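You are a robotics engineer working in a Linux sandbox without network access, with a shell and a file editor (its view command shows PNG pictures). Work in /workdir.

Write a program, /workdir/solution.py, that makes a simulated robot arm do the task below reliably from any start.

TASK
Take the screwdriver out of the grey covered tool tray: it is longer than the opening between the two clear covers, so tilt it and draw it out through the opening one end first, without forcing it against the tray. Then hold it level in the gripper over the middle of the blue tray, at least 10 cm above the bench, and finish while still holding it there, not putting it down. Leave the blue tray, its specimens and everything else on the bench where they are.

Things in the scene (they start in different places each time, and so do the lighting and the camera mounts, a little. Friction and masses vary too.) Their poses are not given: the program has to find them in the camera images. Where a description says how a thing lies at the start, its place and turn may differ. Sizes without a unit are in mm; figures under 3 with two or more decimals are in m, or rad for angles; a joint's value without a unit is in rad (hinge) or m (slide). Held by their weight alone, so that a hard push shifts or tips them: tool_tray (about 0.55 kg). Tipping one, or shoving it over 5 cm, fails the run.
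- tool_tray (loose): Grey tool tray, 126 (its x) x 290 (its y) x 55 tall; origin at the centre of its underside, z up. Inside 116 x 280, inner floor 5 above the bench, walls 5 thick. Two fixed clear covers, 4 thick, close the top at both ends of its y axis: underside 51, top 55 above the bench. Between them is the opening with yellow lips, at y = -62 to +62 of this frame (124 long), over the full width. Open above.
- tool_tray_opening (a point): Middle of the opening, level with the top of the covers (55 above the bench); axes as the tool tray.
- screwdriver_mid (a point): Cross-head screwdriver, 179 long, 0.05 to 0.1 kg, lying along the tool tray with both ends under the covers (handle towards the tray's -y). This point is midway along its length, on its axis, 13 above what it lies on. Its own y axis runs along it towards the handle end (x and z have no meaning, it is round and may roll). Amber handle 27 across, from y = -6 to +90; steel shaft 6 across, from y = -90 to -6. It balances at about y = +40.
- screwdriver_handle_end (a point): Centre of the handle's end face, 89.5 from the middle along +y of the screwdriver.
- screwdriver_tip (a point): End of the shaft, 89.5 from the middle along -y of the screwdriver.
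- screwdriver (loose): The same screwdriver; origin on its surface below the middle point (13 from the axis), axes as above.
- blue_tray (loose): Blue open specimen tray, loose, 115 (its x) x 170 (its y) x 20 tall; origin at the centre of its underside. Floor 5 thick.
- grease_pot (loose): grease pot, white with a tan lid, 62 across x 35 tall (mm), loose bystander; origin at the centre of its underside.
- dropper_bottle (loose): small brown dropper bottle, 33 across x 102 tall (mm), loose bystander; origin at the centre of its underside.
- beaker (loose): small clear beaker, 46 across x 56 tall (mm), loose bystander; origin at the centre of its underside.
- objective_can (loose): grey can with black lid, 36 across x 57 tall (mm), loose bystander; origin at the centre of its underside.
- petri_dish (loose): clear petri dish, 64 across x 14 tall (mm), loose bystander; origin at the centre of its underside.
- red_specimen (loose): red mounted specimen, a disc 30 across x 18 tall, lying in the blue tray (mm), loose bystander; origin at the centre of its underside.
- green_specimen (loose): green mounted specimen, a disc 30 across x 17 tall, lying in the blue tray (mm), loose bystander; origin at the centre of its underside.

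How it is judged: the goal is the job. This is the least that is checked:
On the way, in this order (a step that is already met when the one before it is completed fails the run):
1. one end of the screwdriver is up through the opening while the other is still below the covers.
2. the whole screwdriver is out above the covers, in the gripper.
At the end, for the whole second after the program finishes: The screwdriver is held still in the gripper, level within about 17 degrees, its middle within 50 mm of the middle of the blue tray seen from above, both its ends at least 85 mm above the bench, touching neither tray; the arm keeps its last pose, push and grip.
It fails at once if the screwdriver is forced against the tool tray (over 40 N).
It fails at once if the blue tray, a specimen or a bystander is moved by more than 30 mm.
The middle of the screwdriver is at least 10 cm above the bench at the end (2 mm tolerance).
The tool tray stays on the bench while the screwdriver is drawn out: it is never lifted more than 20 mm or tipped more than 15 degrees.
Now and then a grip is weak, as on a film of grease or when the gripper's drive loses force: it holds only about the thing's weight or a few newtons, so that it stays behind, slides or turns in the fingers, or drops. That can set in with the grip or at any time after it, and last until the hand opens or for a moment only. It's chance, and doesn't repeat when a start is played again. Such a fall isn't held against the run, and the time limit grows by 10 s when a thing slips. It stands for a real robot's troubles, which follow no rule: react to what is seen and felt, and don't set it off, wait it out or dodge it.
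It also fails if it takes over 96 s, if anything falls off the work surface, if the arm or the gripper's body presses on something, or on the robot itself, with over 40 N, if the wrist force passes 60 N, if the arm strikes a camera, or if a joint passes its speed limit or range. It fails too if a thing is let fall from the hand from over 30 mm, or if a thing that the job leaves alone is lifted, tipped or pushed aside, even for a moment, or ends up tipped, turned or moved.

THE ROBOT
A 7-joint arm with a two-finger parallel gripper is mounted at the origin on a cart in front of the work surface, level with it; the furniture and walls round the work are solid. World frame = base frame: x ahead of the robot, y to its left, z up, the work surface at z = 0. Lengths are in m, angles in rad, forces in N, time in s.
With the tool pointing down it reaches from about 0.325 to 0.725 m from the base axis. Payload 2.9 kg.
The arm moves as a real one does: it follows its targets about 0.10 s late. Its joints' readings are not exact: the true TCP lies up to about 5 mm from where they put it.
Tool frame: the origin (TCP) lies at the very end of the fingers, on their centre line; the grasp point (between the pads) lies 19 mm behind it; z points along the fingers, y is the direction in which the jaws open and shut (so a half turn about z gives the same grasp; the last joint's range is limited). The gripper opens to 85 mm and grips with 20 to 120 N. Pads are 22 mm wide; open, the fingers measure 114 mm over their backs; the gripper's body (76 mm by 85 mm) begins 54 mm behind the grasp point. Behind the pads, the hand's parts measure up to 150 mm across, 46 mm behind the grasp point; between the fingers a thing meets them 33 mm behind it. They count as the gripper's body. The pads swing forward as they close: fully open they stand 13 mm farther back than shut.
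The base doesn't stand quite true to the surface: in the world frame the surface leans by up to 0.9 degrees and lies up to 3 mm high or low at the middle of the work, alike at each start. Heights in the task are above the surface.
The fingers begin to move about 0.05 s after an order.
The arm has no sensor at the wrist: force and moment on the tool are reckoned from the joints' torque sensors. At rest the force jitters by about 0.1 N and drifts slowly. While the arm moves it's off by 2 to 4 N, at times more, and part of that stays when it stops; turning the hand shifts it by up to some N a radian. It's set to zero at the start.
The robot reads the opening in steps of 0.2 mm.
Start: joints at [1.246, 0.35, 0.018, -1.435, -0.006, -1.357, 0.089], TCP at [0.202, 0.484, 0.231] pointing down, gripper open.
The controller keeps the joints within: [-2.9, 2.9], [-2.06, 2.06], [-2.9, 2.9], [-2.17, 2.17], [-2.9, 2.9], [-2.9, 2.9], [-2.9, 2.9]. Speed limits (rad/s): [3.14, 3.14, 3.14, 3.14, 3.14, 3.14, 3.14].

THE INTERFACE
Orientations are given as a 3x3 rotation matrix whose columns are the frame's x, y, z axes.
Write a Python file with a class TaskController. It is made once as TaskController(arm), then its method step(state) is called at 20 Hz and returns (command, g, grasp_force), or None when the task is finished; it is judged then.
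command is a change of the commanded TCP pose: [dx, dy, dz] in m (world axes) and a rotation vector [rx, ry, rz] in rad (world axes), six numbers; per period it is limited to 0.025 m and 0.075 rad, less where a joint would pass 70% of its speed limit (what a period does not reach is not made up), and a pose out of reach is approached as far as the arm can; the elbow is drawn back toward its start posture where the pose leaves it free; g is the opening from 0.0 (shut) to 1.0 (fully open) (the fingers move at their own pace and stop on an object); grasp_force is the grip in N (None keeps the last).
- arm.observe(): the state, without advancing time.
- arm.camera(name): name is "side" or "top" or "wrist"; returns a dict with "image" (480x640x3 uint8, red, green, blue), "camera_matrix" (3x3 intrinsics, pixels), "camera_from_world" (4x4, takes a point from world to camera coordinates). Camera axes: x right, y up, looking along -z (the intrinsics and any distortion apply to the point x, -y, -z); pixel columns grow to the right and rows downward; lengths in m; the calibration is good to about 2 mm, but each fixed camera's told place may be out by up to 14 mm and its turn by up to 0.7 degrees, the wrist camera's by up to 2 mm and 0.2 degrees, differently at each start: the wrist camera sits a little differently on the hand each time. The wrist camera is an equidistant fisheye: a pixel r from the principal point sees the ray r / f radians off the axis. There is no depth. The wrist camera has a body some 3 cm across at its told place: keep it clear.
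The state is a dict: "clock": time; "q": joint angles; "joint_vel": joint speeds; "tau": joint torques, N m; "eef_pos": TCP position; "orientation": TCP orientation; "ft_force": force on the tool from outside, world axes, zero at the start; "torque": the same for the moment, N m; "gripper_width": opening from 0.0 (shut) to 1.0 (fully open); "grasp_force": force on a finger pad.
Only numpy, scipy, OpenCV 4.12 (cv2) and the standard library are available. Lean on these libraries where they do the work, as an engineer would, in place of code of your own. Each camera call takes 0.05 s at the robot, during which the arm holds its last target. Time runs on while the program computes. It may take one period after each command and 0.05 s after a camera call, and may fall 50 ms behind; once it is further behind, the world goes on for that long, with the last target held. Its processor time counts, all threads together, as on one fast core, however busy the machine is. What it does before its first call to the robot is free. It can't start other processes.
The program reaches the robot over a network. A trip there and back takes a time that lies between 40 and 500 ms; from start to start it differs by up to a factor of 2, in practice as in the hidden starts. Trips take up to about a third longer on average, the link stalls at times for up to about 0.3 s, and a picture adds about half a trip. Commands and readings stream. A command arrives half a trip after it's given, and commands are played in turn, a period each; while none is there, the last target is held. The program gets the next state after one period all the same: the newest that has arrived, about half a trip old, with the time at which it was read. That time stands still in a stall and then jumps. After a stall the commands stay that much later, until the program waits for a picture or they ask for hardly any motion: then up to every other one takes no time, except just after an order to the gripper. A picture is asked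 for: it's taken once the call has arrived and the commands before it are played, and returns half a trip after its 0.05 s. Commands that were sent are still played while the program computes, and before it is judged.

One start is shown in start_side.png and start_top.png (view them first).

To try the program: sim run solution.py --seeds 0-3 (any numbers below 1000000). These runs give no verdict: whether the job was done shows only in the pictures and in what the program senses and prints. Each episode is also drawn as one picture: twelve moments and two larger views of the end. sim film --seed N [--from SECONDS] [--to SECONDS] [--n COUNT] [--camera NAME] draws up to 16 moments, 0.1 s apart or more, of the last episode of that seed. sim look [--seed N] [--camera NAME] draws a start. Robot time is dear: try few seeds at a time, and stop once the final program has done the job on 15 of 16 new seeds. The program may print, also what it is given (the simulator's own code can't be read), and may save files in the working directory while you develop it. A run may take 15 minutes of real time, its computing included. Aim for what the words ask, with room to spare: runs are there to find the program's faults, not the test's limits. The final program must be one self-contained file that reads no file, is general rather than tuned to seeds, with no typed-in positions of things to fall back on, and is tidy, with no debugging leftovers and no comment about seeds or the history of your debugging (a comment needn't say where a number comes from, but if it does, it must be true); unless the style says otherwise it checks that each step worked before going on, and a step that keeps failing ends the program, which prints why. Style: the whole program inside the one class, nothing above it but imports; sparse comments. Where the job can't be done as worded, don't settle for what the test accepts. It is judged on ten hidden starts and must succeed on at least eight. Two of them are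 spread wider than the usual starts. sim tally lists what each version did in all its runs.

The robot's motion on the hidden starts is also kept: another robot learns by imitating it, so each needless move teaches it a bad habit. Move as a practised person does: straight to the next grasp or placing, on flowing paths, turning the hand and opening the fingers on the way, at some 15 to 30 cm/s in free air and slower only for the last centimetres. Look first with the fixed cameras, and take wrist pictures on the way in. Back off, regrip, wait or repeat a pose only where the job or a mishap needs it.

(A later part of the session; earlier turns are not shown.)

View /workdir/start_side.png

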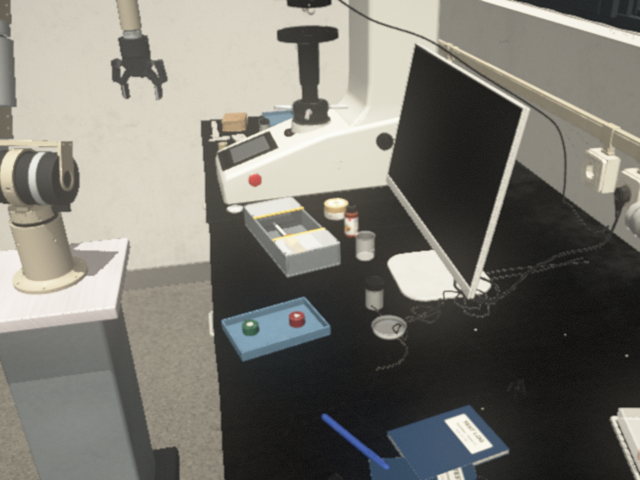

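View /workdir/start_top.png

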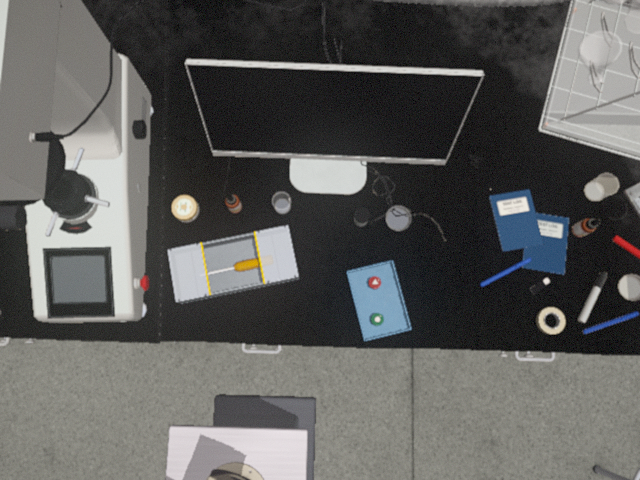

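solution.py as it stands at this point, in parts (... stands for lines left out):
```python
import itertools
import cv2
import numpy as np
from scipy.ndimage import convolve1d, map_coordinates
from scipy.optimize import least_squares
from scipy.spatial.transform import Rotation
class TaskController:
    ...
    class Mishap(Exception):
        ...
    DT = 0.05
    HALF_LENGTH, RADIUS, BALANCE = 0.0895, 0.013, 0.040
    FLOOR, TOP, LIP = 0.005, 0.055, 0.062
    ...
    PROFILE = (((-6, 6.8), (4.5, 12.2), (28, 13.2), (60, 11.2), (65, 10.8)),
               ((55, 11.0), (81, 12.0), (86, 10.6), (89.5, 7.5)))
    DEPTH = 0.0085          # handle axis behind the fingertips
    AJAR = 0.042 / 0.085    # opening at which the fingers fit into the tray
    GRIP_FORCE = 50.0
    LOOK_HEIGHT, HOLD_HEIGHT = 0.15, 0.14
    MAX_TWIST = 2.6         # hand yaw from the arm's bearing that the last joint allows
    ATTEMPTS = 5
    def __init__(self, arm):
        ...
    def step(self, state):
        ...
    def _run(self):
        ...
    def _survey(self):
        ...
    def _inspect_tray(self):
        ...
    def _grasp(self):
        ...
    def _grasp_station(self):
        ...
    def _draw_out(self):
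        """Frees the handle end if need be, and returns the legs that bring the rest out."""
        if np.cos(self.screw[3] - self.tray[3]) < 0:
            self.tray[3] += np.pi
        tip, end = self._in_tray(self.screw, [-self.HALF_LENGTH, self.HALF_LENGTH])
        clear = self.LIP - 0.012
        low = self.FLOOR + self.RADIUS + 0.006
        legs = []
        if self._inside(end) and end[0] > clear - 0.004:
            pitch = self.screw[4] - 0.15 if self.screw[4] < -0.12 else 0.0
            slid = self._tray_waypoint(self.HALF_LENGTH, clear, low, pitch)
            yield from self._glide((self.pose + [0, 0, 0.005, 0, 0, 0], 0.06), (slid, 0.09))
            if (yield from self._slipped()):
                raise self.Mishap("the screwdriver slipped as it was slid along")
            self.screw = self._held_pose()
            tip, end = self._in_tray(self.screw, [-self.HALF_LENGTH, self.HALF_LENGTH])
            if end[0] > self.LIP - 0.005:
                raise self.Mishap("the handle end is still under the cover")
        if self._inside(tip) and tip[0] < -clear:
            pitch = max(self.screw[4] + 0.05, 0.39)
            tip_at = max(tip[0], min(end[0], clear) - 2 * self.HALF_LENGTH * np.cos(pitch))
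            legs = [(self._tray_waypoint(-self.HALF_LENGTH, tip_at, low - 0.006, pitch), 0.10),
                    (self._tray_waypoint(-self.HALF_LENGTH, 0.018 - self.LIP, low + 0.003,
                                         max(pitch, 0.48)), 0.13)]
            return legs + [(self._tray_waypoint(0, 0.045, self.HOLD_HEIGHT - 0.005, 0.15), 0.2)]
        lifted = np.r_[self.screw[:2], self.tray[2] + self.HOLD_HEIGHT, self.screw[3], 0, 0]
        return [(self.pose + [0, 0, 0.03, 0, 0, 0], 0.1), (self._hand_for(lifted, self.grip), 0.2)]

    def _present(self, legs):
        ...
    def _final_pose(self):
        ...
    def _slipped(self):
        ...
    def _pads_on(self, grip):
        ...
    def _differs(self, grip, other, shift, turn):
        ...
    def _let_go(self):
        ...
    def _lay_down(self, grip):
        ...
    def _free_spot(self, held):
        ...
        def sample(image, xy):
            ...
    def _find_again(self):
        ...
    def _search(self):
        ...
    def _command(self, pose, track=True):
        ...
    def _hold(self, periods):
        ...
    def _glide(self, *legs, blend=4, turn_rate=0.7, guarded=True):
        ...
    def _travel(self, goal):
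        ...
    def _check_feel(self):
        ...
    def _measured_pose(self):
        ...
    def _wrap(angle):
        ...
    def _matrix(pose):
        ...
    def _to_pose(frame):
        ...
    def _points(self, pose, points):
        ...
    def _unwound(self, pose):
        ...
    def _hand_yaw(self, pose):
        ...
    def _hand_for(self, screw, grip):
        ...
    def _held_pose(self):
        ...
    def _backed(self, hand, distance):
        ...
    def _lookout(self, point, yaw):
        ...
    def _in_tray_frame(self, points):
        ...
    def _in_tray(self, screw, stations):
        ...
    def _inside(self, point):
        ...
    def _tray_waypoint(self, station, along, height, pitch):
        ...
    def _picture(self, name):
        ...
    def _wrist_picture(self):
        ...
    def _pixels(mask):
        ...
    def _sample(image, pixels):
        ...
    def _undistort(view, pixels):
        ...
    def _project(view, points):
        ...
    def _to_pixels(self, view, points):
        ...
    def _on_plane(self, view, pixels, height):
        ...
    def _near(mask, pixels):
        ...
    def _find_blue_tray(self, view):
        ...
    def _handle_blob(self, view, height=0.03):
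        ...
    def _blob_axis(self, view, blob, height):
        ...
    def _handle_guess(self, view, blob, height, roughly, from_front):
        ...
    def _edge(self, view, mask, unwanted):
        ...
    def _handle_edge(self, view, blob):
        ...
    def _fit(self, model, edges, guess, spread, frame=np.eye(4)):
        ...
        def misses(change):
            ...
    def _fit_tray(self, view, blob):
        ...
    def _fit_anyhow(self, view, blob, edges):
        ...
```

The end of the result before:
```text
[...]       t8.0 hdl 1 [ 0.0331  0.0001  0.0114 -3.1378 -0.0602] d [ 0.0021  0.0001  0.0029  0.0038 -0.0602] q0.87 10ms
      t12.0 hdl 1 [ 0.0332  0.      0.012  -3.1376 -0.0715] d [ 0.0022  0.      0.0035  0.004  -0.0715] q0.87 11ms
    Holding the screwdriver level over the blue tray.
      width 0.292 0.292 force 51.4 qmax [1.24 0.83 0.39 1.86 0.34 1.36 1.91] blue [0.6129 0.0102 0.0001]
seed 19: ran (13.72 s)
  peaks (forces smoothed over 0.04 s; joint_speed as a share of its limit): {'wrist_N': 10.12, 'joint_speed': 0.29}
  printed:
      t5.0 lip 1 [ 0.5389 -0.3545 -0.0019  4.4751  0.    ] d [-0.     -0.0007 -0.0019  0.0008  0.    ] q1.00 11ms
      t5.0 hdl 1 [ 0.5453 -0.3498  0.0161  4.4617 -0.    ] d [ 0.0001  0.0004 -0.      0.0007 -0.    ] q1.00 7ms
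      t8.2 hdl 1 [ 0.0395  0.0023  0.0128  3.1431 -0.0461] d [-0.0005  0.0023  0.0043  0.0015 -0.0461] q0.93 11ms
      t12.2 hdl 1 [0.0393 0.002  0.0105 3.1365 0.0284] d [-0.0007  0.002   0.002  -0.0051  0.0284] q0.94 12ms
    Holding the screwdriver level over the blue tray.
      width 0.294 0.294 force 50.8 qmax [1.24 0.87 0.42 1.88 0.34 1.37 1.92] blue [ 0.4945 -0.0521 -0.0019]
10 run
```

```bash
cd /workdir; python3 clr.py 10; python3 -c "
exec(open('show.py').read())
for f in F[-10:]:
  log=pickle.load(open(f,'rb'))[0]
  H=[l[0] for l in log if l[3]][16:]
  if min(h['grasp_force'] for h in H)<40:
    print([(round(h['clock'],2),round(h['grasp_force'],1),round(h['gripper_width'],3)) for h in H if h['grasp_force']<49 or h['clock']<H[3]['clock']], H[-1]['clock'])
  # reading minus plan at the bottom of the descent, and picture-to-state mount
  i=[k for k,l in enumerate(log) if l[0]['grasp_force']>1][0];j=[k for k,l in enumerate(log) if l[2]==0][0]
  print((log[i-1][0]['eef_pos']-log[j][1][:3])*1e3, 'stall',np.diff([l[0]['clock'] for l in log]).max().round(2))
"
```

```text
fingertip over floor 4.1 lat 0.6 clear body/end/wall/tipfloor [6.1 6.1 9.7 9.7] end z in opening 89 final [ 0.5284 -0.4579  0.1422] pitch -0.003
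fingertip over floor 3.4 lat -0.2 clear body/end/wall/tipfloor [4.4 6.6 9.7 9.6] end z in opening 94 final [ 0.5775 -0.0606  0.1403] pitch 0.019
fingertip over floor 4.0 lat 1.0 clear body/end/wall/tipfloor [3.5 7.5 9.9 9.8] end z in opening 93 final [ 0.5191 -0.4335  0.142 ] pitch -0.004
fingertip over floor 3.9 lat -1.1 clear body/end/wall/tipfloor [ 3.6  7.7 10.4  8.3] end z in opening 92 final [0.6157 0.0525 0.1424] pitch 0.031
fingertip over floor 4.1 lat -1.3 clear body/end/wall/tipfloor [7.2 7.2 9.8 9.5] end z in opening 89 final [ 0.5031 -0.1016  0.1384] pitch 0.042
fingertip over floor 3.7 lat 0.1 clear body/end/wall/tipfloor [ 6.8  6.7 10.4  9.9] end z in opening 88 final [ 0.5517 -0.2956  0.1417] pitch 0.048
fingertip over floor 3.4 lat -0.3 clear body/end/wall/tipfloor [4.9 6.4 9.2 9.8] end z in opening 94 final [ 0.5046 -0.0141  0.1417] pitch 0.018
fingertip over floor 3.7 lat 0.2 clear body/end/wall/tipfloor [ 5.6  7.1 10.6  9.9] end z in opening 90 final [ 0.5585 -0.3895  0.1435] pitch -0.0
fingertip over floor 4.1 lat -0.5 clear body/end/wall/tipfloor [2.8 7.1 9.6 9.6] end z in opening 94 final [ 0.6059 -0.0243  0.1389] pitch 0.016
fingertip over floor 3.6 lat -0.3 clear body/end/wall/tipfloor [5.1 6.7 9.4 9.7] end z in opening 94 final [ 0.501  -0.1159  0.1387] pitch 0.031
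[ 0.172  -0.7743 -0.3627] stall 0.6
[-0.3569 -0.3964 -1.3419] stall 0.55
[ 0.1467 -0.9219 -0.3886] stall 0.53
[(7.5, 16.7, 0.307), (7.55, 6.3, 0.311), (7.6, 4.8, 0.314), (7.65, 4.7, 0.314)] 12.4583
[-1.3651 -2.2009 -0.8648] stall 0.86
[-1.013  -1.7898 -0.7066] stall 0.79
[-0.2032 -0.8004 -0.5463] stall 0.75
[(7.15, 51.5, 0.292), (7.2, 51.5, 0.292), (7.26, 51.5, 0.292), (9.07, 30.7, 0.301), (9.12, 26.4, 0.303), (9.17, 25.4, 0.303), (9.22, 25.3, 0.303), (9.28, 25.2, 0.303), (9.32, 25.2, 0.303), (9.38, 25.2, 0.303), (9.43, 25.2, 0.303), (9.47, 25.2, 0.303), (9.53, 25.2, 0.303), (9.57, 25.2, 0.303), (9.62, 25.2, 0.303), (9.68, 25.2, 0.303), (9.72, 25.2, 0.303), (9.78, 25.2, 0.303), (9.82, 25.2, 0.303), (9.87, 25.2, 0.303), (9.93, 25.2, 0.303), (9.97, 25.2, 0.303), (10.03, 25.2, 0.303), (10.07, 25.2, 0.303), (10.12, 25.2, 0.303), (10.17, 25.2, 0.303), (10.22, 25.2, 0.303), (10.28, 25.2, 0.303), (10.32, 25.2, 0.303), (10.38, 25.2, 0.303), (10.42, 25.2, 0.303), (10.47, 25.2, 0.303), (10.53, 25.2, 0.303), (10.57, 25.2, 0.303), (10.62, 25.2, 0.303), (10.68, 25.2, 0.303), (10.72, 25.2, 0.303), (10.78, 25.2, 0.303), (10.82, 25.2, 0.303), (10.88, 25.2, 0.303), (10.93, 25.2, 0.303), (10.97, 25.2, 0.303), (11.02, 25.2, 0.303), (11.07, 25.2, 0.303), (11.12, 25.2, 0.303), (11.17, 25.2, 0.303), (11.22, 25.2, 0.303), (11.28, 25.2, 0.303), (11.32, 25.2, 0.303), (11.38, 25.2, 0.303), (11.43, 25.2, 0.303)] 11.425
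[-0.2909 -0.5124 -1.1779] stall 0.53
[ 0.5317  0.2144 -0.7393] stall 0.58
[-0.736  -0.9001 -0.7113] stall 0.75
[-0.7301 -1.1553 -0.7955] stall 0.67
```

```bash
cd /workdir; python3 - <<'E'
s=open('solution.py').read()
def rep(a,b):
    global s
    assert s.count(a)==1,a
    s=s.replace(a,b)
rep("max(self.screw[4] + 0.05, 0.39)","max(self.screw[4] + 0.05, 0.36)")
rep("low - 0.006, pitch","low - 0.009, pitch")
rep("low + 0.003,","low + 0.002,")
rep("max(pitch, 0.48)","max(pitch, 0.47)")
open('solution.py','w').write(s)
E
cat > inj.sh <<'E'
# inj.sh seed steps-after-the-in-tray-check
cat > hook.txt <<H
    k=0
    def hook(s,r):
        if r is None: return r
        if s.seen is not None or s.k: s.k+=1
        if s.k==$2: print('  DROP at',s.pose)
        if $2<=s.k<$2+5: return r[0],0.42,r[2]
        return r
H
python3 mkdev.py hook.txt; sim run dev.py --seeds $1 | cut -c1-170
E
bash inj.sh 20 11; bash inj.sh 21 22; bash inj.sh 22 32; bash inj.sh 23 50
```

```text
seed 20: ran (21.29 s, 0.15 s of it while the program computed)
  peaks (forces smoothed over 0.04 s; joint_speed as a share of its limit): {'wrist_N': 11.01, 'joint_speed': 0.33}
  printed:
      t4.8 lip 1 [ 0.4525 -0.3546 -0.0012  4.7353  0.    ] d [ 0.     -0.0003 -0.0012  0.0049  0.    ] q1.00 7ms
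      t4.8 hdl 1 [ 0.4519 -0.3532  0.0169  4.7128  0.    ] d [ 0.0001  0.0008  0.     -0.0015  0.    ] q1.00 8ms
      t8.0 hdl 1 [ 0.0388  0.0011  0.0131  3.1477 -0.0653] d [ 0.0018  0.0011  0.0046  0.0061 -0.0653] q0.91 7ms
      DROP at [ 0.4527 -0.3557  0.0386  1.5939 -0.2441  0.0005]
    Attempt 1, 9.3 s: the screwdriver is no longer between the fingers
      t11.5 hdl 1 [ 0.4561 -0.4023  0.0154  1.5926 -0.0464] d [ 0.0011 -0.0031 -0.0135  0.0022 -0.0464] q0.56 7ms
      t11.5 hdl 1 [ 0.4561 -0.4024  0.0147  1.5938 -0.0303] d [ 0.0011  0.0018 -0.0141  0.0034 -0.0303] q0.55 7ms
      t11.5 hdl 1 [ 0.4543 -0.3185  0.0118  4.7314  0.0528] d [ 0.0008  0.0032 -0.0171 -0.0006  0.0528] q1.00 7ms
      t11.5 hdl 1 [ 0.4543 -0.3185  0.0118  4.7314  0.0526] d [ 0.0009 -0.0018 -0.0171 -0.0006  0.0526] q1.00 7ms
      t13.0 hdl 2 [ 0.4563 -0.4031  0.0148  1.5961  0.0081] d [-0.0018 -0.0049 -0.0141  0.0039  0.0081] q0.55 15ms
      t13.0 hdl 2 [ 0.4563 -0.4031  0.0148  1.5965  0.0077] d [-0.0019 -0.0006 -0.014   0.0044  0.0077] q0.54 15ms
      t13.0 hdl 2 [ 0.4541 -0.3189  0.0137  4.7361  0.0227] d [-0.0023  0.0011 -0.0151  0.0023  0.0227] q1.00 18ms
      t13.0 hdl 2 [ 0.4541 -0.3189  0.0137  4.736   0.0227] d [-0.0022 -0.0031 -0.0151  0.0023  0.0227] q1.00 19ms
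      t13.0 lip 1 [ 0.4529 -0.3548 -0.0012  4.7353  0.    ] d [ 0.0005 -0.0002  0.     -0.      0.    ] q1.00 8ms
      t15.9 hdl 1 [ 0.0418  0.001   0.0132 -3.1401 -0.1   ] d [ 0.0018  0.001   0.0047  0.0015 -0.1   ] q0.93 11ms
      t19.8 hdl 1 [ 0.0416  0.0009  0.0125 -3.1437 -0.0735] d [ 0.0016  0.0009  0.004  -0.0021 -0.0735] q0.94 7ms
    Holding the screwdriver level over the blue tray.
      width 0.22 0.494 force 0.0 qmax [1.24 0.75 0.52 1.91 0.34 1.36 2.35] blue [ 0.5853 -0.0744 -0.0012]
seed 20 drawn, picture: /workdir/pics/film_22_20.png
1 run
seed 21: ran (26.9 s, 0.26 s of it while the program computed)
  peaks (forces smoothed over 0.04 s; joint_speed as a share of its limit): {'wrist_N': 49.29, 'joint_speed': 0.33}
  printed:
      t4.0 lip 1 [ 0.5992 -0.0495  0.0023  4.4915  0.    ] d [-0.0002  0.0003  0.0023  0.0058  0.    ] q1.00 7ms
      t4.0 hdl 1 [ 0.5999 -0.0563  0.0203  4.5547 -0.0001] d [ 0.0001 -0.0003 -0.     -0.0045 -0.0001] q0.98 3ms
      t7.1 hdl 1 [ 0.0285  0.      0.0109 -3.1393 -0.0799] d [-0.0005  0.      0.0024  0.0023 -0.0799] q0.92 3ms
      DROP at [ 0.5897 -0.0918  0.067   1.3499 -0.4348 -0.    ]
    Attempt 1, 8.9 s: the screwdriver is no longer between the fingers
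      t9.7 hdl 1 [ 0.5661 -0.1138  0.0451  1.2257 -0.0076] d [ 0.0013  0.0033  0.0129 -0.0022 -0.0076] q0.46 13ms
      t9.7 hdl 1 [ 0.5673 -0.111   0.0575  1.231  -0.2579] d [ 0.0001 -0.0008  0.0253  0.0031 -0.2579] q0.48 15ms
      t9.7 hdl 1 [ 0.5944 -0.0346  0.0371  4.3732  0.3449] d [-0.0006 -0.0021  0.0049  0.0037  0.3449] q0.97 11ms
      t9.7 hdl 1 [ 0.5944 -0.0346  0.0372  4.3731  0.3447] d [0.0018 0.0048 0.0049 0.0037 0.3447] q0.97 11ms
      t11.2 hdl 2 [ 0.5405 -0.1015  0.0228  1.1721  0.1575] d [ 0.0063  0.0058 -0.0095  0.0481  0.1575] q0.30 15ms
      t11.2 hdl 2 [ 0.5405 -0.1006  0.0229  1.1665  0.1609] d [ 0.0016 -0.0033 -0.0094  0.0425  0.1609] q0.31 12ms
      t11.2 hdl 2 [ 0.5729 -0.023   0.04    4.3239 -0.1824] d [-0.0017 -0.      0.0077  0.0583 -0.1824] q0.33 11ms
      t11.2 hdl 2 [ 0.5726 -0.0232  0.0398  4.331  -0.1962] d [ 0.0028  0.0096  0.0075  0.0654 -0.1962] q0.32 15ms
      t12.6 hdl 2 [ 0.5343 -0.0931  0.0646  1.0568 -0.3176] d [ 0.0127  0.0107  0.0323  0.0484 -0.3176] q0.51 19ms
      t12.6 hdl 2 [ 0.5343 -0.0931  0.0646  1.0569 -0.3176] d [ 0.0058 -0.0002  0.0323  0.0485 -0.3176] q0.50 15ms
      t12.6 hdl 2 [ 0.5735 -0.0236  0.0377  4.2029  0.3489] d [ 0.001  -0.0006  0.0054  0.053   0.3489] q1.00 15ms
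      t12.6 hdl 2 [ 0.5735 -0.0236  0.0377  4.203   0.3485] d [0.0079 0.0104 0.0054 0.053  0.3485] q1.00 15ms
      t12.6 lip 1 [ 0.5992 -0.0496  0.0023  4.4911  0.    ] d [ 0.     -0.      0.     -0.0004  0.    ] q1.00 7ms
    Attempt 2, 14.5 s: the hand met something
    Laying down ended early: the hand met something
      t16.9 hdl 1 [ 0.5647 -0.1053  0.0172  1.2701  0.1714] d [-0.0003 -0.0045 -0.0151  0.0123  0.1714] q0.73 7ms
      t16.9 hdl 1 [ 0.5647 -0.1053  0.0172  1.2701  0.1711] d [ 0.0007 -0.0013 -0.0151  0.0123  0.1711] q0.73 11ms
      t16.9 hdl 1 [ 0.5901 -0.0266  0.0181  4.4019 -0.0406] d [ 0.0008 -0.0011 -0.0142  0.0025 -0.0406] q1.00 11ms
      t16.9 hdl 1 [ 0.5901 -0.0266  0.0181  4.4019 -0.0406] d [-0.0003 -0.0043 -0.0142  0.0025 -0.0406] q1.00 11ms
      t18.3 hdl 2 [ 0.5642 -0.1062  0.0156  1.2562  0.0844] d [-0.0033 -0.004  -0.0167 -0.0007  0.0844] q0.65 11ms
      t18.3 hdl 2 [ 0.5642 -0.1062  0.0156  1.2564  0.0833] d [-0.0021 -0.0003 -0.0167 -0.0005  0.0833] q0.65 11ms
      t18.3 hdl 2 [ 0.5902 -0.0261  0.0202  4.3991 -0.0441] d [-0.0017  0.0013 -0.0121  0.0006 -0.0441] q1.00 11ms
      t18.3 hdl 2 [ 0.5902 -0.0261  0.0202  4.3991 -0.0441] d [-0.0029 -0.0024 -0.0121  0.0006 -0.0441] q1.00 11ms
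      t18.3 lip 1 [ 0.5875 -0.0482  0.0023  4.4973 -0.    ] d [-0.0117  0.0013 -0.      0.0062 -0.    ] q0.49 11ms
      t21.4 hdl 1 [ 0.0405  0.0002  0.011  -3.1409  0.0073] d [0.0005 0.0002 0.0025 0.0006 0.0073] q0.95 7ms
      t25.3 hdl 1 [ 0.0405  0.0003  0.0108 -3.1378  0.0233] d [0.0005 0.0003 0.0023 0.0038 0.0233] q0.95 3ms
    Holding the screwdriver level over the blue tray.
      width 0.264 0.494 force 0.0 qmax [1.24 0.9  0.21 1.69 0.36 1.47 1.95] blue [ 0.5578 -0.4296  0.0023]
seed 21 drawn, picture: /workdir/pics/film_23_21.png
1 run
seed 22: ran (23.18 s, 0.17 s of it while the program computed)
  peaks (forces smoothed over 0.04 s; joint_speed as a share of its limit): {'wrist_N': 11.97, 'joint_speed': 0.34}
  printed:
      t5.0 lip 1 [ 0.4318 -0.2826 -0.0017  4.8093  0.    ] d [ 0.0004 -0.0004 -0.0017  0.0181  0.    ] q1.00 8ms
      t5.0 hdl 1 [ 0.4324 -0.2818  0.0163  4.8072 -0.    ] d [-0.      0.0008 -0.     -0.0021 -0.    ] q1.00 3ms
      t8.3 hdl 1 [ 0.0389  0.0003  0.0119  3.1487 -0.0569] d [ 0.0029  0.0003  0.0034  0.0071 -0.0569] q0.92 7ms
      DROP at [ 0.4397 -0.3606  0.1135  1.6677 -0.2442  0.    ]
    Attempt 1, 10.8 s: the screwdriver is no longer between the fingers
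      t14.8 hdl 1 [ 0.4421 -0.4161  0.0616  1.6865  0.2067] d [-0.0034  0.0132  0.0333  0.0143  0.2067] q0.53 16ms
      t14.8 hdl 1 [ 0.442  -0.4161  0.0639  1.6723 -0.0089] d [-0.0018 -0.0039  0.0356  0.0001 -0.0089] q0.50 11ms
      t14.8 hdl 1 [ 0.4335 -0.3325  0.0635  4.814   0.003 ] d [-0.002  -0.0024  0.0352  0.0002  0.003 ] q1.00 7ms
      t14.8 hdl 1 [ 0.4335 -0.3325  0.0635  4.814   0.0031] d [-0.0037  0.0147  0.0352  0.0002  0.0031] q1.00 7ms
      t16.4 hdl 2 [ 0.4421 -0.4165  0.0636  1.6724  0.0083] d [0.0051 0.0191 0.0353 0.0014 0.0083] q0.48 24ms
      t16.4 hdl 2 [ 0.4421 -0.4165  0.0637  1.6726  0.0074] d [0.0068 0.0017 0.0354 0.0016 0.0074] q0.49 23ms
      t16.4 hdl 2 [ 0.4334 -0.3327  0.0634  4.8155  0.0078] d [0.0064 0.0034 0.0351 0.003  0.0078] q1.00 19ms
      t16.4 hdl 2 [ 0.4334 -0.3327  0.0634  4.8155  0.0079] d [0.0047 0.0209 0.0351 0.003  0.0079] q1.00 15ms
      t21.7 hdl 1 [ 0.0422  0.0002  0.0127  3.1445 -0.0309] d [ 0.0022  0.0002  0.0042  0.0029 -0.0309] q0.94 8ms
    Holding the screwdriver level over the blue tray.
      width 0.205 0.494 force 0.0 qmax [1.24 0.66 0.51 1.91 0.3  1.36 2.35] blue [ 0.6028  0.0827 -0.0017]
seed 22 drawn, picture: /workdir/pics/film_24_22.png
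1 run
seed 23: ran (33.22 s, 0.3 s of it while the program computed)
  peaks (forces smoothed over 0.04 s; joint_speed as a share of its limit): {'wrist_N': 8.89, 'joint_speed': 0.48}
  printed:
      t4.2 lip 1 [ 0.583  -0.0195  0.0032  4.505  -0.    ] d [-0.0195  0.0034  0.0032  0.0228 -0.    ] q0.90 23ms
      t4.2 hdl 1 [ 0.5819 -0.0214  0.0212  4.4523 -0.0001] d [ 0.0001  0.0005 -0.      0.     -0.0001] q1.00 4ms
      t7.5 hdl 1 [ 0.0317 -0.      0.0122  3.1422 -0.0877] d [-0.0013 -0.      0.0037  0.0006 -0.0877] q0.88 3ms
      DROP at [ 0.5215 -0.2752  0.1347  1.3627 -0.0629  0.    ]
    Attempt 1, 11.6 s: the screwdriver is no longer between the fingers
      t12.4 hdl 1 [ 0.4339 -0.2201 -0.0018 -2.9997  0.1334] d [-0.0066  0.014  -0.035   0.0845  0.1334] q0.55 16ms
      t12.4 hdl 1 [ 0.4338 -0.2199 -0.0022 -2.9994  0.1343] d [-0.0106  0.0139 -0.0354  0.0848  0.1343] q0.54 15ms
      t12.4 hdl 1 [ 0.352  -0.2316  0.0113  0.1185 -0.1367] d [-0.01    0.0071 -0.0219  0.0611 -0.1367] q0.99 7ms
      t12.4 hdl 1 [ 0.352  -0.2315  0.0113  0.1184 -0.1364] d [-0.0061  0.0073 -0.022   0.061  -0.1364] q0.99 12ms
      t14.9 hdl 2 [ 0.428  -0.1054  0.0111 -3.0687 -0.0033] d [ 0.0023  0.0042 -0.0221  0.0049 -0.0033] q0.39 12ms
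      t14.9 hdl 2 [ 0.428  -0.1054  0.0114 -3.0688 -0.0047] d [-0.0025  0.0038 -0.0218  0.0048 -0.0047] q0.39 11ms
      t14.9 hdl 2 [ 0.3478 -0.1147  0.032   0.1196 -0.28  ] d [-0.0004  0.0001 -0.0012  0.0516 -0.28  ] q0.55 11ms
      t14.9 hdl 2 [ 0.3446 -0.1116  0.0134  0.0241  0.2439] d [ 0.0013  0.0036 -0.0198 -0.0439  0.2439] q0.63 8ms
    Attempt 2, 16.8 s: could not make out how the screwdriver lies
      t19.9 hdl 1 [ 0.4286 -0.1061  0.0166 -3.0743 -0.0223] d [ 0.0017  0.0004 -0.0166 -0.0002 -0.0223] q0.58 12ms
      t19.9 hdl 1 [ 0.4285 -0.1059  0.0081 -3.0648  0.5667] d [-0.0036  0.0002 -0.0251  0.0093  0.5667] q0.67 19ms
      t19.9 hdl 1 [ 0.3458 -0.1117  0.0179  0.0645  0.2526] d [-0.0041 -0.     -0.0153 -0.003   0.2526] q0.95 8ms
      t19.9 hdl 1 [ 0.3458 -0.1117  0.0179  0.0645  0.2517] d [ 0.0012  0.0003 -0.0153 -0.003   0.2517] q0.95 11ms
    Attempt 3, 21.6 s: could not make out how the screwdriver lies
      t24.8 hdl 1 [ 0.4287 -0.106   0.0166 -3.0742 -0.0183] d [ 0.0018  0.0005 -0.0166 -0.0004 -0.0183] q0.55 11ms
      t24.8 hdl 1 [ 0.4285 -0.1059  0.0076 -3.0643  0.5651] d [-0.0039  0.0002 -0.0256  0.0094  0.5651] q0.67 26ms
      t24.8 hdl 1 [ 0.3458 -0.1117  0.0178  0.0648  0.2485] d [-0.0043 -0.     -0.0154 -0.0031  0.2485] q0.95 11ms
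      t24.8 hdl 1 [ 0.3458 -0.1117  0.0178  0.0648  0.2483] d [ 0.0012  0.0003 -0.0154 -0.0031  0.2483] q0.95 11ms
    Attempt 4, 26.5 s: could not make out how the screwdriver lies
      t29.7 hdl 1 [ 0.4286 -0.1061  0.0162 -3.0748 -0.0159] d [ 0.0016  0.0004 -0.017   0.0003 -0.0159] q0.58 11ms
      t29.7 hdl 1 [ 0.4298 -0.1061  0.02   -3.0745 -0.0209] d [-0.0021  0.0001 -0.0132  0.0005 -0.0209] q0.55 12ms
      t29.7 hdl 1 [ 0.3458 -0.1117  0.0179  0.0641  0.2482] d [-0.0038 -0.     -0.0153 -0.0024  0.2482] q0.97 7ms
      t29.7 hdl 1 [ 0.3458 -0.1117  0.0179  0.0641  0.248 ] d [ 0.0011  0.0003 -0.0153 -0.0024  0.248 ] q0.97 7ms
    Attempt 5, 31.3 s: could not make out how the screwdriver lies
    Stopping: the job failed 5 times.
      width 0.264 0.42 force 0.0 qmax [1.24 0.74 0.25 2.06 0.32 1.36 1.98] blue [ 0.4956 -0.3717  0.0032]
seed 23 drawn, picture: /workdir/pics/film_25_23.png
1 run
```

```bash
cd /workdir; python3 -c "
exec(open('show.py').read())
o=[]
for f,idx in ((F[-3],(3,4,5,6)),(F[-1],(1,3,5,6,7))):
  log,pics,notes=pickle.load(open(f,'rb'));print([p['name'] for p in pics])
  for i in idx:
    v=view(pics[i]);b=t._handle_blob(v);im=v['image'][...,::-1].copy()
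    im[v['warm']&~cv2.erode(v['warm'].astype(np.uint8),np.ones((3,3))).astype(bool)]=(255,0,255)
    if b is not None: im[b&~cv2.erode(b.astype(np.uint8),np.ones((3,3))).astype(bool)]=(0,255,0)
    o.append(im)
cv2.imwrite('m.png',np.vstack([np.hstack(o[i:i+3]) for i in (0,3,6)]))
log=pickle.load(open(F[-3],'rb'))[0]
for st,p,g,h in log:
  if 13.4<st['clock']<15.3: print(round(st['clock'],2),p[:3],st['eef_pos'],st['ft_force'].round(1),round(g,2),round(st['gripper_width'],3),round(st['grasp_force'],1))
"
```

View /workdir/m.png

```text
['top', 'wrist', 'wrist', 'wrist', 'wrist', 'wrist', 'wrist', 'wrist', 'wrist', 'wrist']
['top', 'wrist', 'wrist', 'wrist', 'wrist', 'wrist', 'wrist', 'wrist', 'top', 'wrist', 'wrist', 'wrist', 'top', 'wrist', 'wrist', 'wrist', 'top', 'wrist', 'wrist']
13.43 [ 0.5661 -0.0435  0.1045] [ 0.5941 -0.0916  0.1453] [ 1.1 -0.3  0.6] 0.49 0.494 0.0
13.47 [ 0.5641 -0.0431  0.0984] [ 0.5931 -0.0837  0.1418] [ 3.2 -0.4 -0.5] 0.49 0.494 0.0
13.53 [ 0.5625 -0.0441  0.0918] [ 0.5909 -0.0743  0.1372] [ 3.3 -0.8  1. ] 0.49 0.494 0.0
13.57 [ 0.5611 -0.0458  0.085 ] [ 0.588  -0.0664  0.1331] [ 3.5 -0.   1.5] 0.49 0.494 0.0
13.62 [ 0.5599 -0.0479  0.0783] [ 0.5853 -0.0596  0.1295] [ 2.2  0.8 -0.6] 0.49 0.494 0.0
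13.68 [ 0.5588 -0.0498  0.0721] [ 0.5814 -0.0526  0.1243] [ 1.9 -0.6 -0.9] 0.49 0.494 0.0
13.72 [ 0.5578 -0.0516  0.0665] [ 0.5781 -0.0477  0.1199] [ 1.5  0.7 -1.2] 0.49 0.494 0.0
13.77 [ 0.557  -0.0531  0.0618] [ 0.5756 -0.0435  0.1159] [ 1.3 -0.2  0.5] 0.49 0.494 0.0
13.82 [ 0.5563 -0.0543  0.0579] [ 0.573  -0.0394  0.1106] [ 0.6 -2.1  1.3] 0.49 0.494 0.0
13.88 [ 0.5557 -0.0554  0.0546] [ 0.5699 -0.037   0.104 ] [ 1.4 -0.3  1.1] 0.49 0.494 0.0
13.92 [ 0.5552 -0.0563  0.0517] [ 0.5672 -0.0369  0.0991] [ 2.5 -0.2 -0.1] 0.49 0.494 0.0
13.97 [ 0.5547 -0.0571  0.0491] [ 0.5648 -0.039   0.0913] [2.9 1.1 1.2] 0.49 0.494 0.0
14.02 [ 0.5543 -0.0578  0.047 ] [ 0.5632 -0.0415  0.0857] [ 2.4 -0.2  0.1] 0.49 0.494 0.0
14.07 [ 0.5541 -0.0583  0.0453] [ 0.5615 -0.0441  0.0791] [ 2.1 -0.4  1.9] 0.49 0.494 0.0
14.12 [ 0.5539 -0.0587  0.0443] [ 0.5598 -0.0464  0.0717] [2.3 0.8 0.9] 0.49 0.494 0.0
14.18 [ 0.5538 -0.0589  0.0437] [ 0.5586 -0.0486  0.0662] [2.9 1.  1.3] 0.49 0.494 0.0
14.22 [ 0.5537 -0.0589  0.0434] [ 0.5575 -0.0507  0.0615] [1.3 0.6 0.2] 0.49 0.494 0.0
14.28 [ 0.5537 -0.0589  0.0434] [ 0.5568 -0.0523  0.0575] [ 0.2  0.8 -0.4] 0.49 0.494 0.0
14.32 [ 0.5537 -0.0589  0.0434] [ 0.5562 -0.0534  0.0547] [ 0.1 -0.7 -1. ] 0.0 0.494 0.0
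14.38 [ 0.5537 -0.0589  0.0434] [ 0.5556 -0.0547  0.0514] [ 1.7  4.6 10.1] 0.0 0.494 6.2
14.43 [ 0.5537 -0.0589  0.0434] [ 0.5557 -0.0546  0.0511] [ 2.3  6.9 15.1] 0.0 0.494 7.3
14.47 [ 0.5537 -0.0589  0.0434] [ 0.5559 -0.0546  0.0507] [ 1.2 10.  24. ] 0.0 0.494 12.3
14.51 [ 0.5537 -0.0589  0.0434] [ 0.5559 -0.0546  0.0506] [ 0.9 11.4 28. ] 0.0 0.494 14.2
14.57 [ 0.5537 -0.0589  0.0434] [ 0.5559 -0.0546  0.0505] [-0.3 12.6 33.4] 0.0 0.494 16.6
14.62 [ 0.5537 -0.0589  0.0434] [ 0.5559 -0.0547  0.0504] [-0.6 13.2 34.8] 0.49 0.494 17.5
14.68 [ 0.5537 -0.0589  0.0434] [ 0.556  -0.0547  0.0504] [-1.  14.  36.1] 0.49 0.494 18.0
14.72 [ 0.5537 -0.0589  0.0434] [ 0.5552 -0.0552  0.0507] [-9.8 12.4 42.2] 0.49 0.442 21.7
14.78 [ 0.5537 -0.0589  0.0434] [ 0.5553 -0.0572  0.0514] [-12.9  11.9  48.8] 0.49 0.342 29.7
14.82 [ 0.5537 -0.0589  0.0434] [ 0.5609 -0.0594  0.0509] [ 5.  10.9 31. ] 0.49 0.279 48.3
14.88 [ 0.5537 -0.0589  0.0434] [ 0.561  -0.0598  0.0507] [ 6.   6.2 27.4] 0.49 0.277 48.8
14.93 [ 0.5537 -0.0589  0.0435] [ 0.5613 -0.0599  0.0506] [ 5.4  7.  23.3] 0.49 0.277 48.3
14.97 [ 0.5538 -0.0587  0.0441] [ 0.5613 -0.0599  0.0506] [ 5.5  6.9 24.3] 0.49 0.277 48.4
15.03 [ 0.5541 -0.0582  0.0457] [ 0.5603 -0.0607  0.049 ] [ 7.1  1.4 11.1] 0.49 0.346 5.7
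15.07 [ 0.5546 -0.0573  0.0485] [ 0.5589 -0.0626  0.0483] [ 4.7 -0.7  8.5] 0.49 0.431 4.1
15.12 [ 0.5554 -0.056   0.0527] [ 0.5579 -0.0638  0.0475] [4.6 0.2 7.7] 0.49 0.49 3.6
15.16 [ 0.5563 -0.0542  0.0582] [ 0.5575 -0.0641  0.0472] [ 4.1  1.3 10.7] 0.49 0.494 4.3
15.22 [ 0.5575 -0.0522  0.0647] [ 0.5575 -0.0641  0.0469] [ 4.5 -0.4  7.8] 0.49 0.494 3.8
15.27 [ 0.5587 -0.05    0.0716] [ 0.5576 -0.0641  0.047 ] [ 4.5 -0.5  6.9] 0.49 0.494 3.3
```

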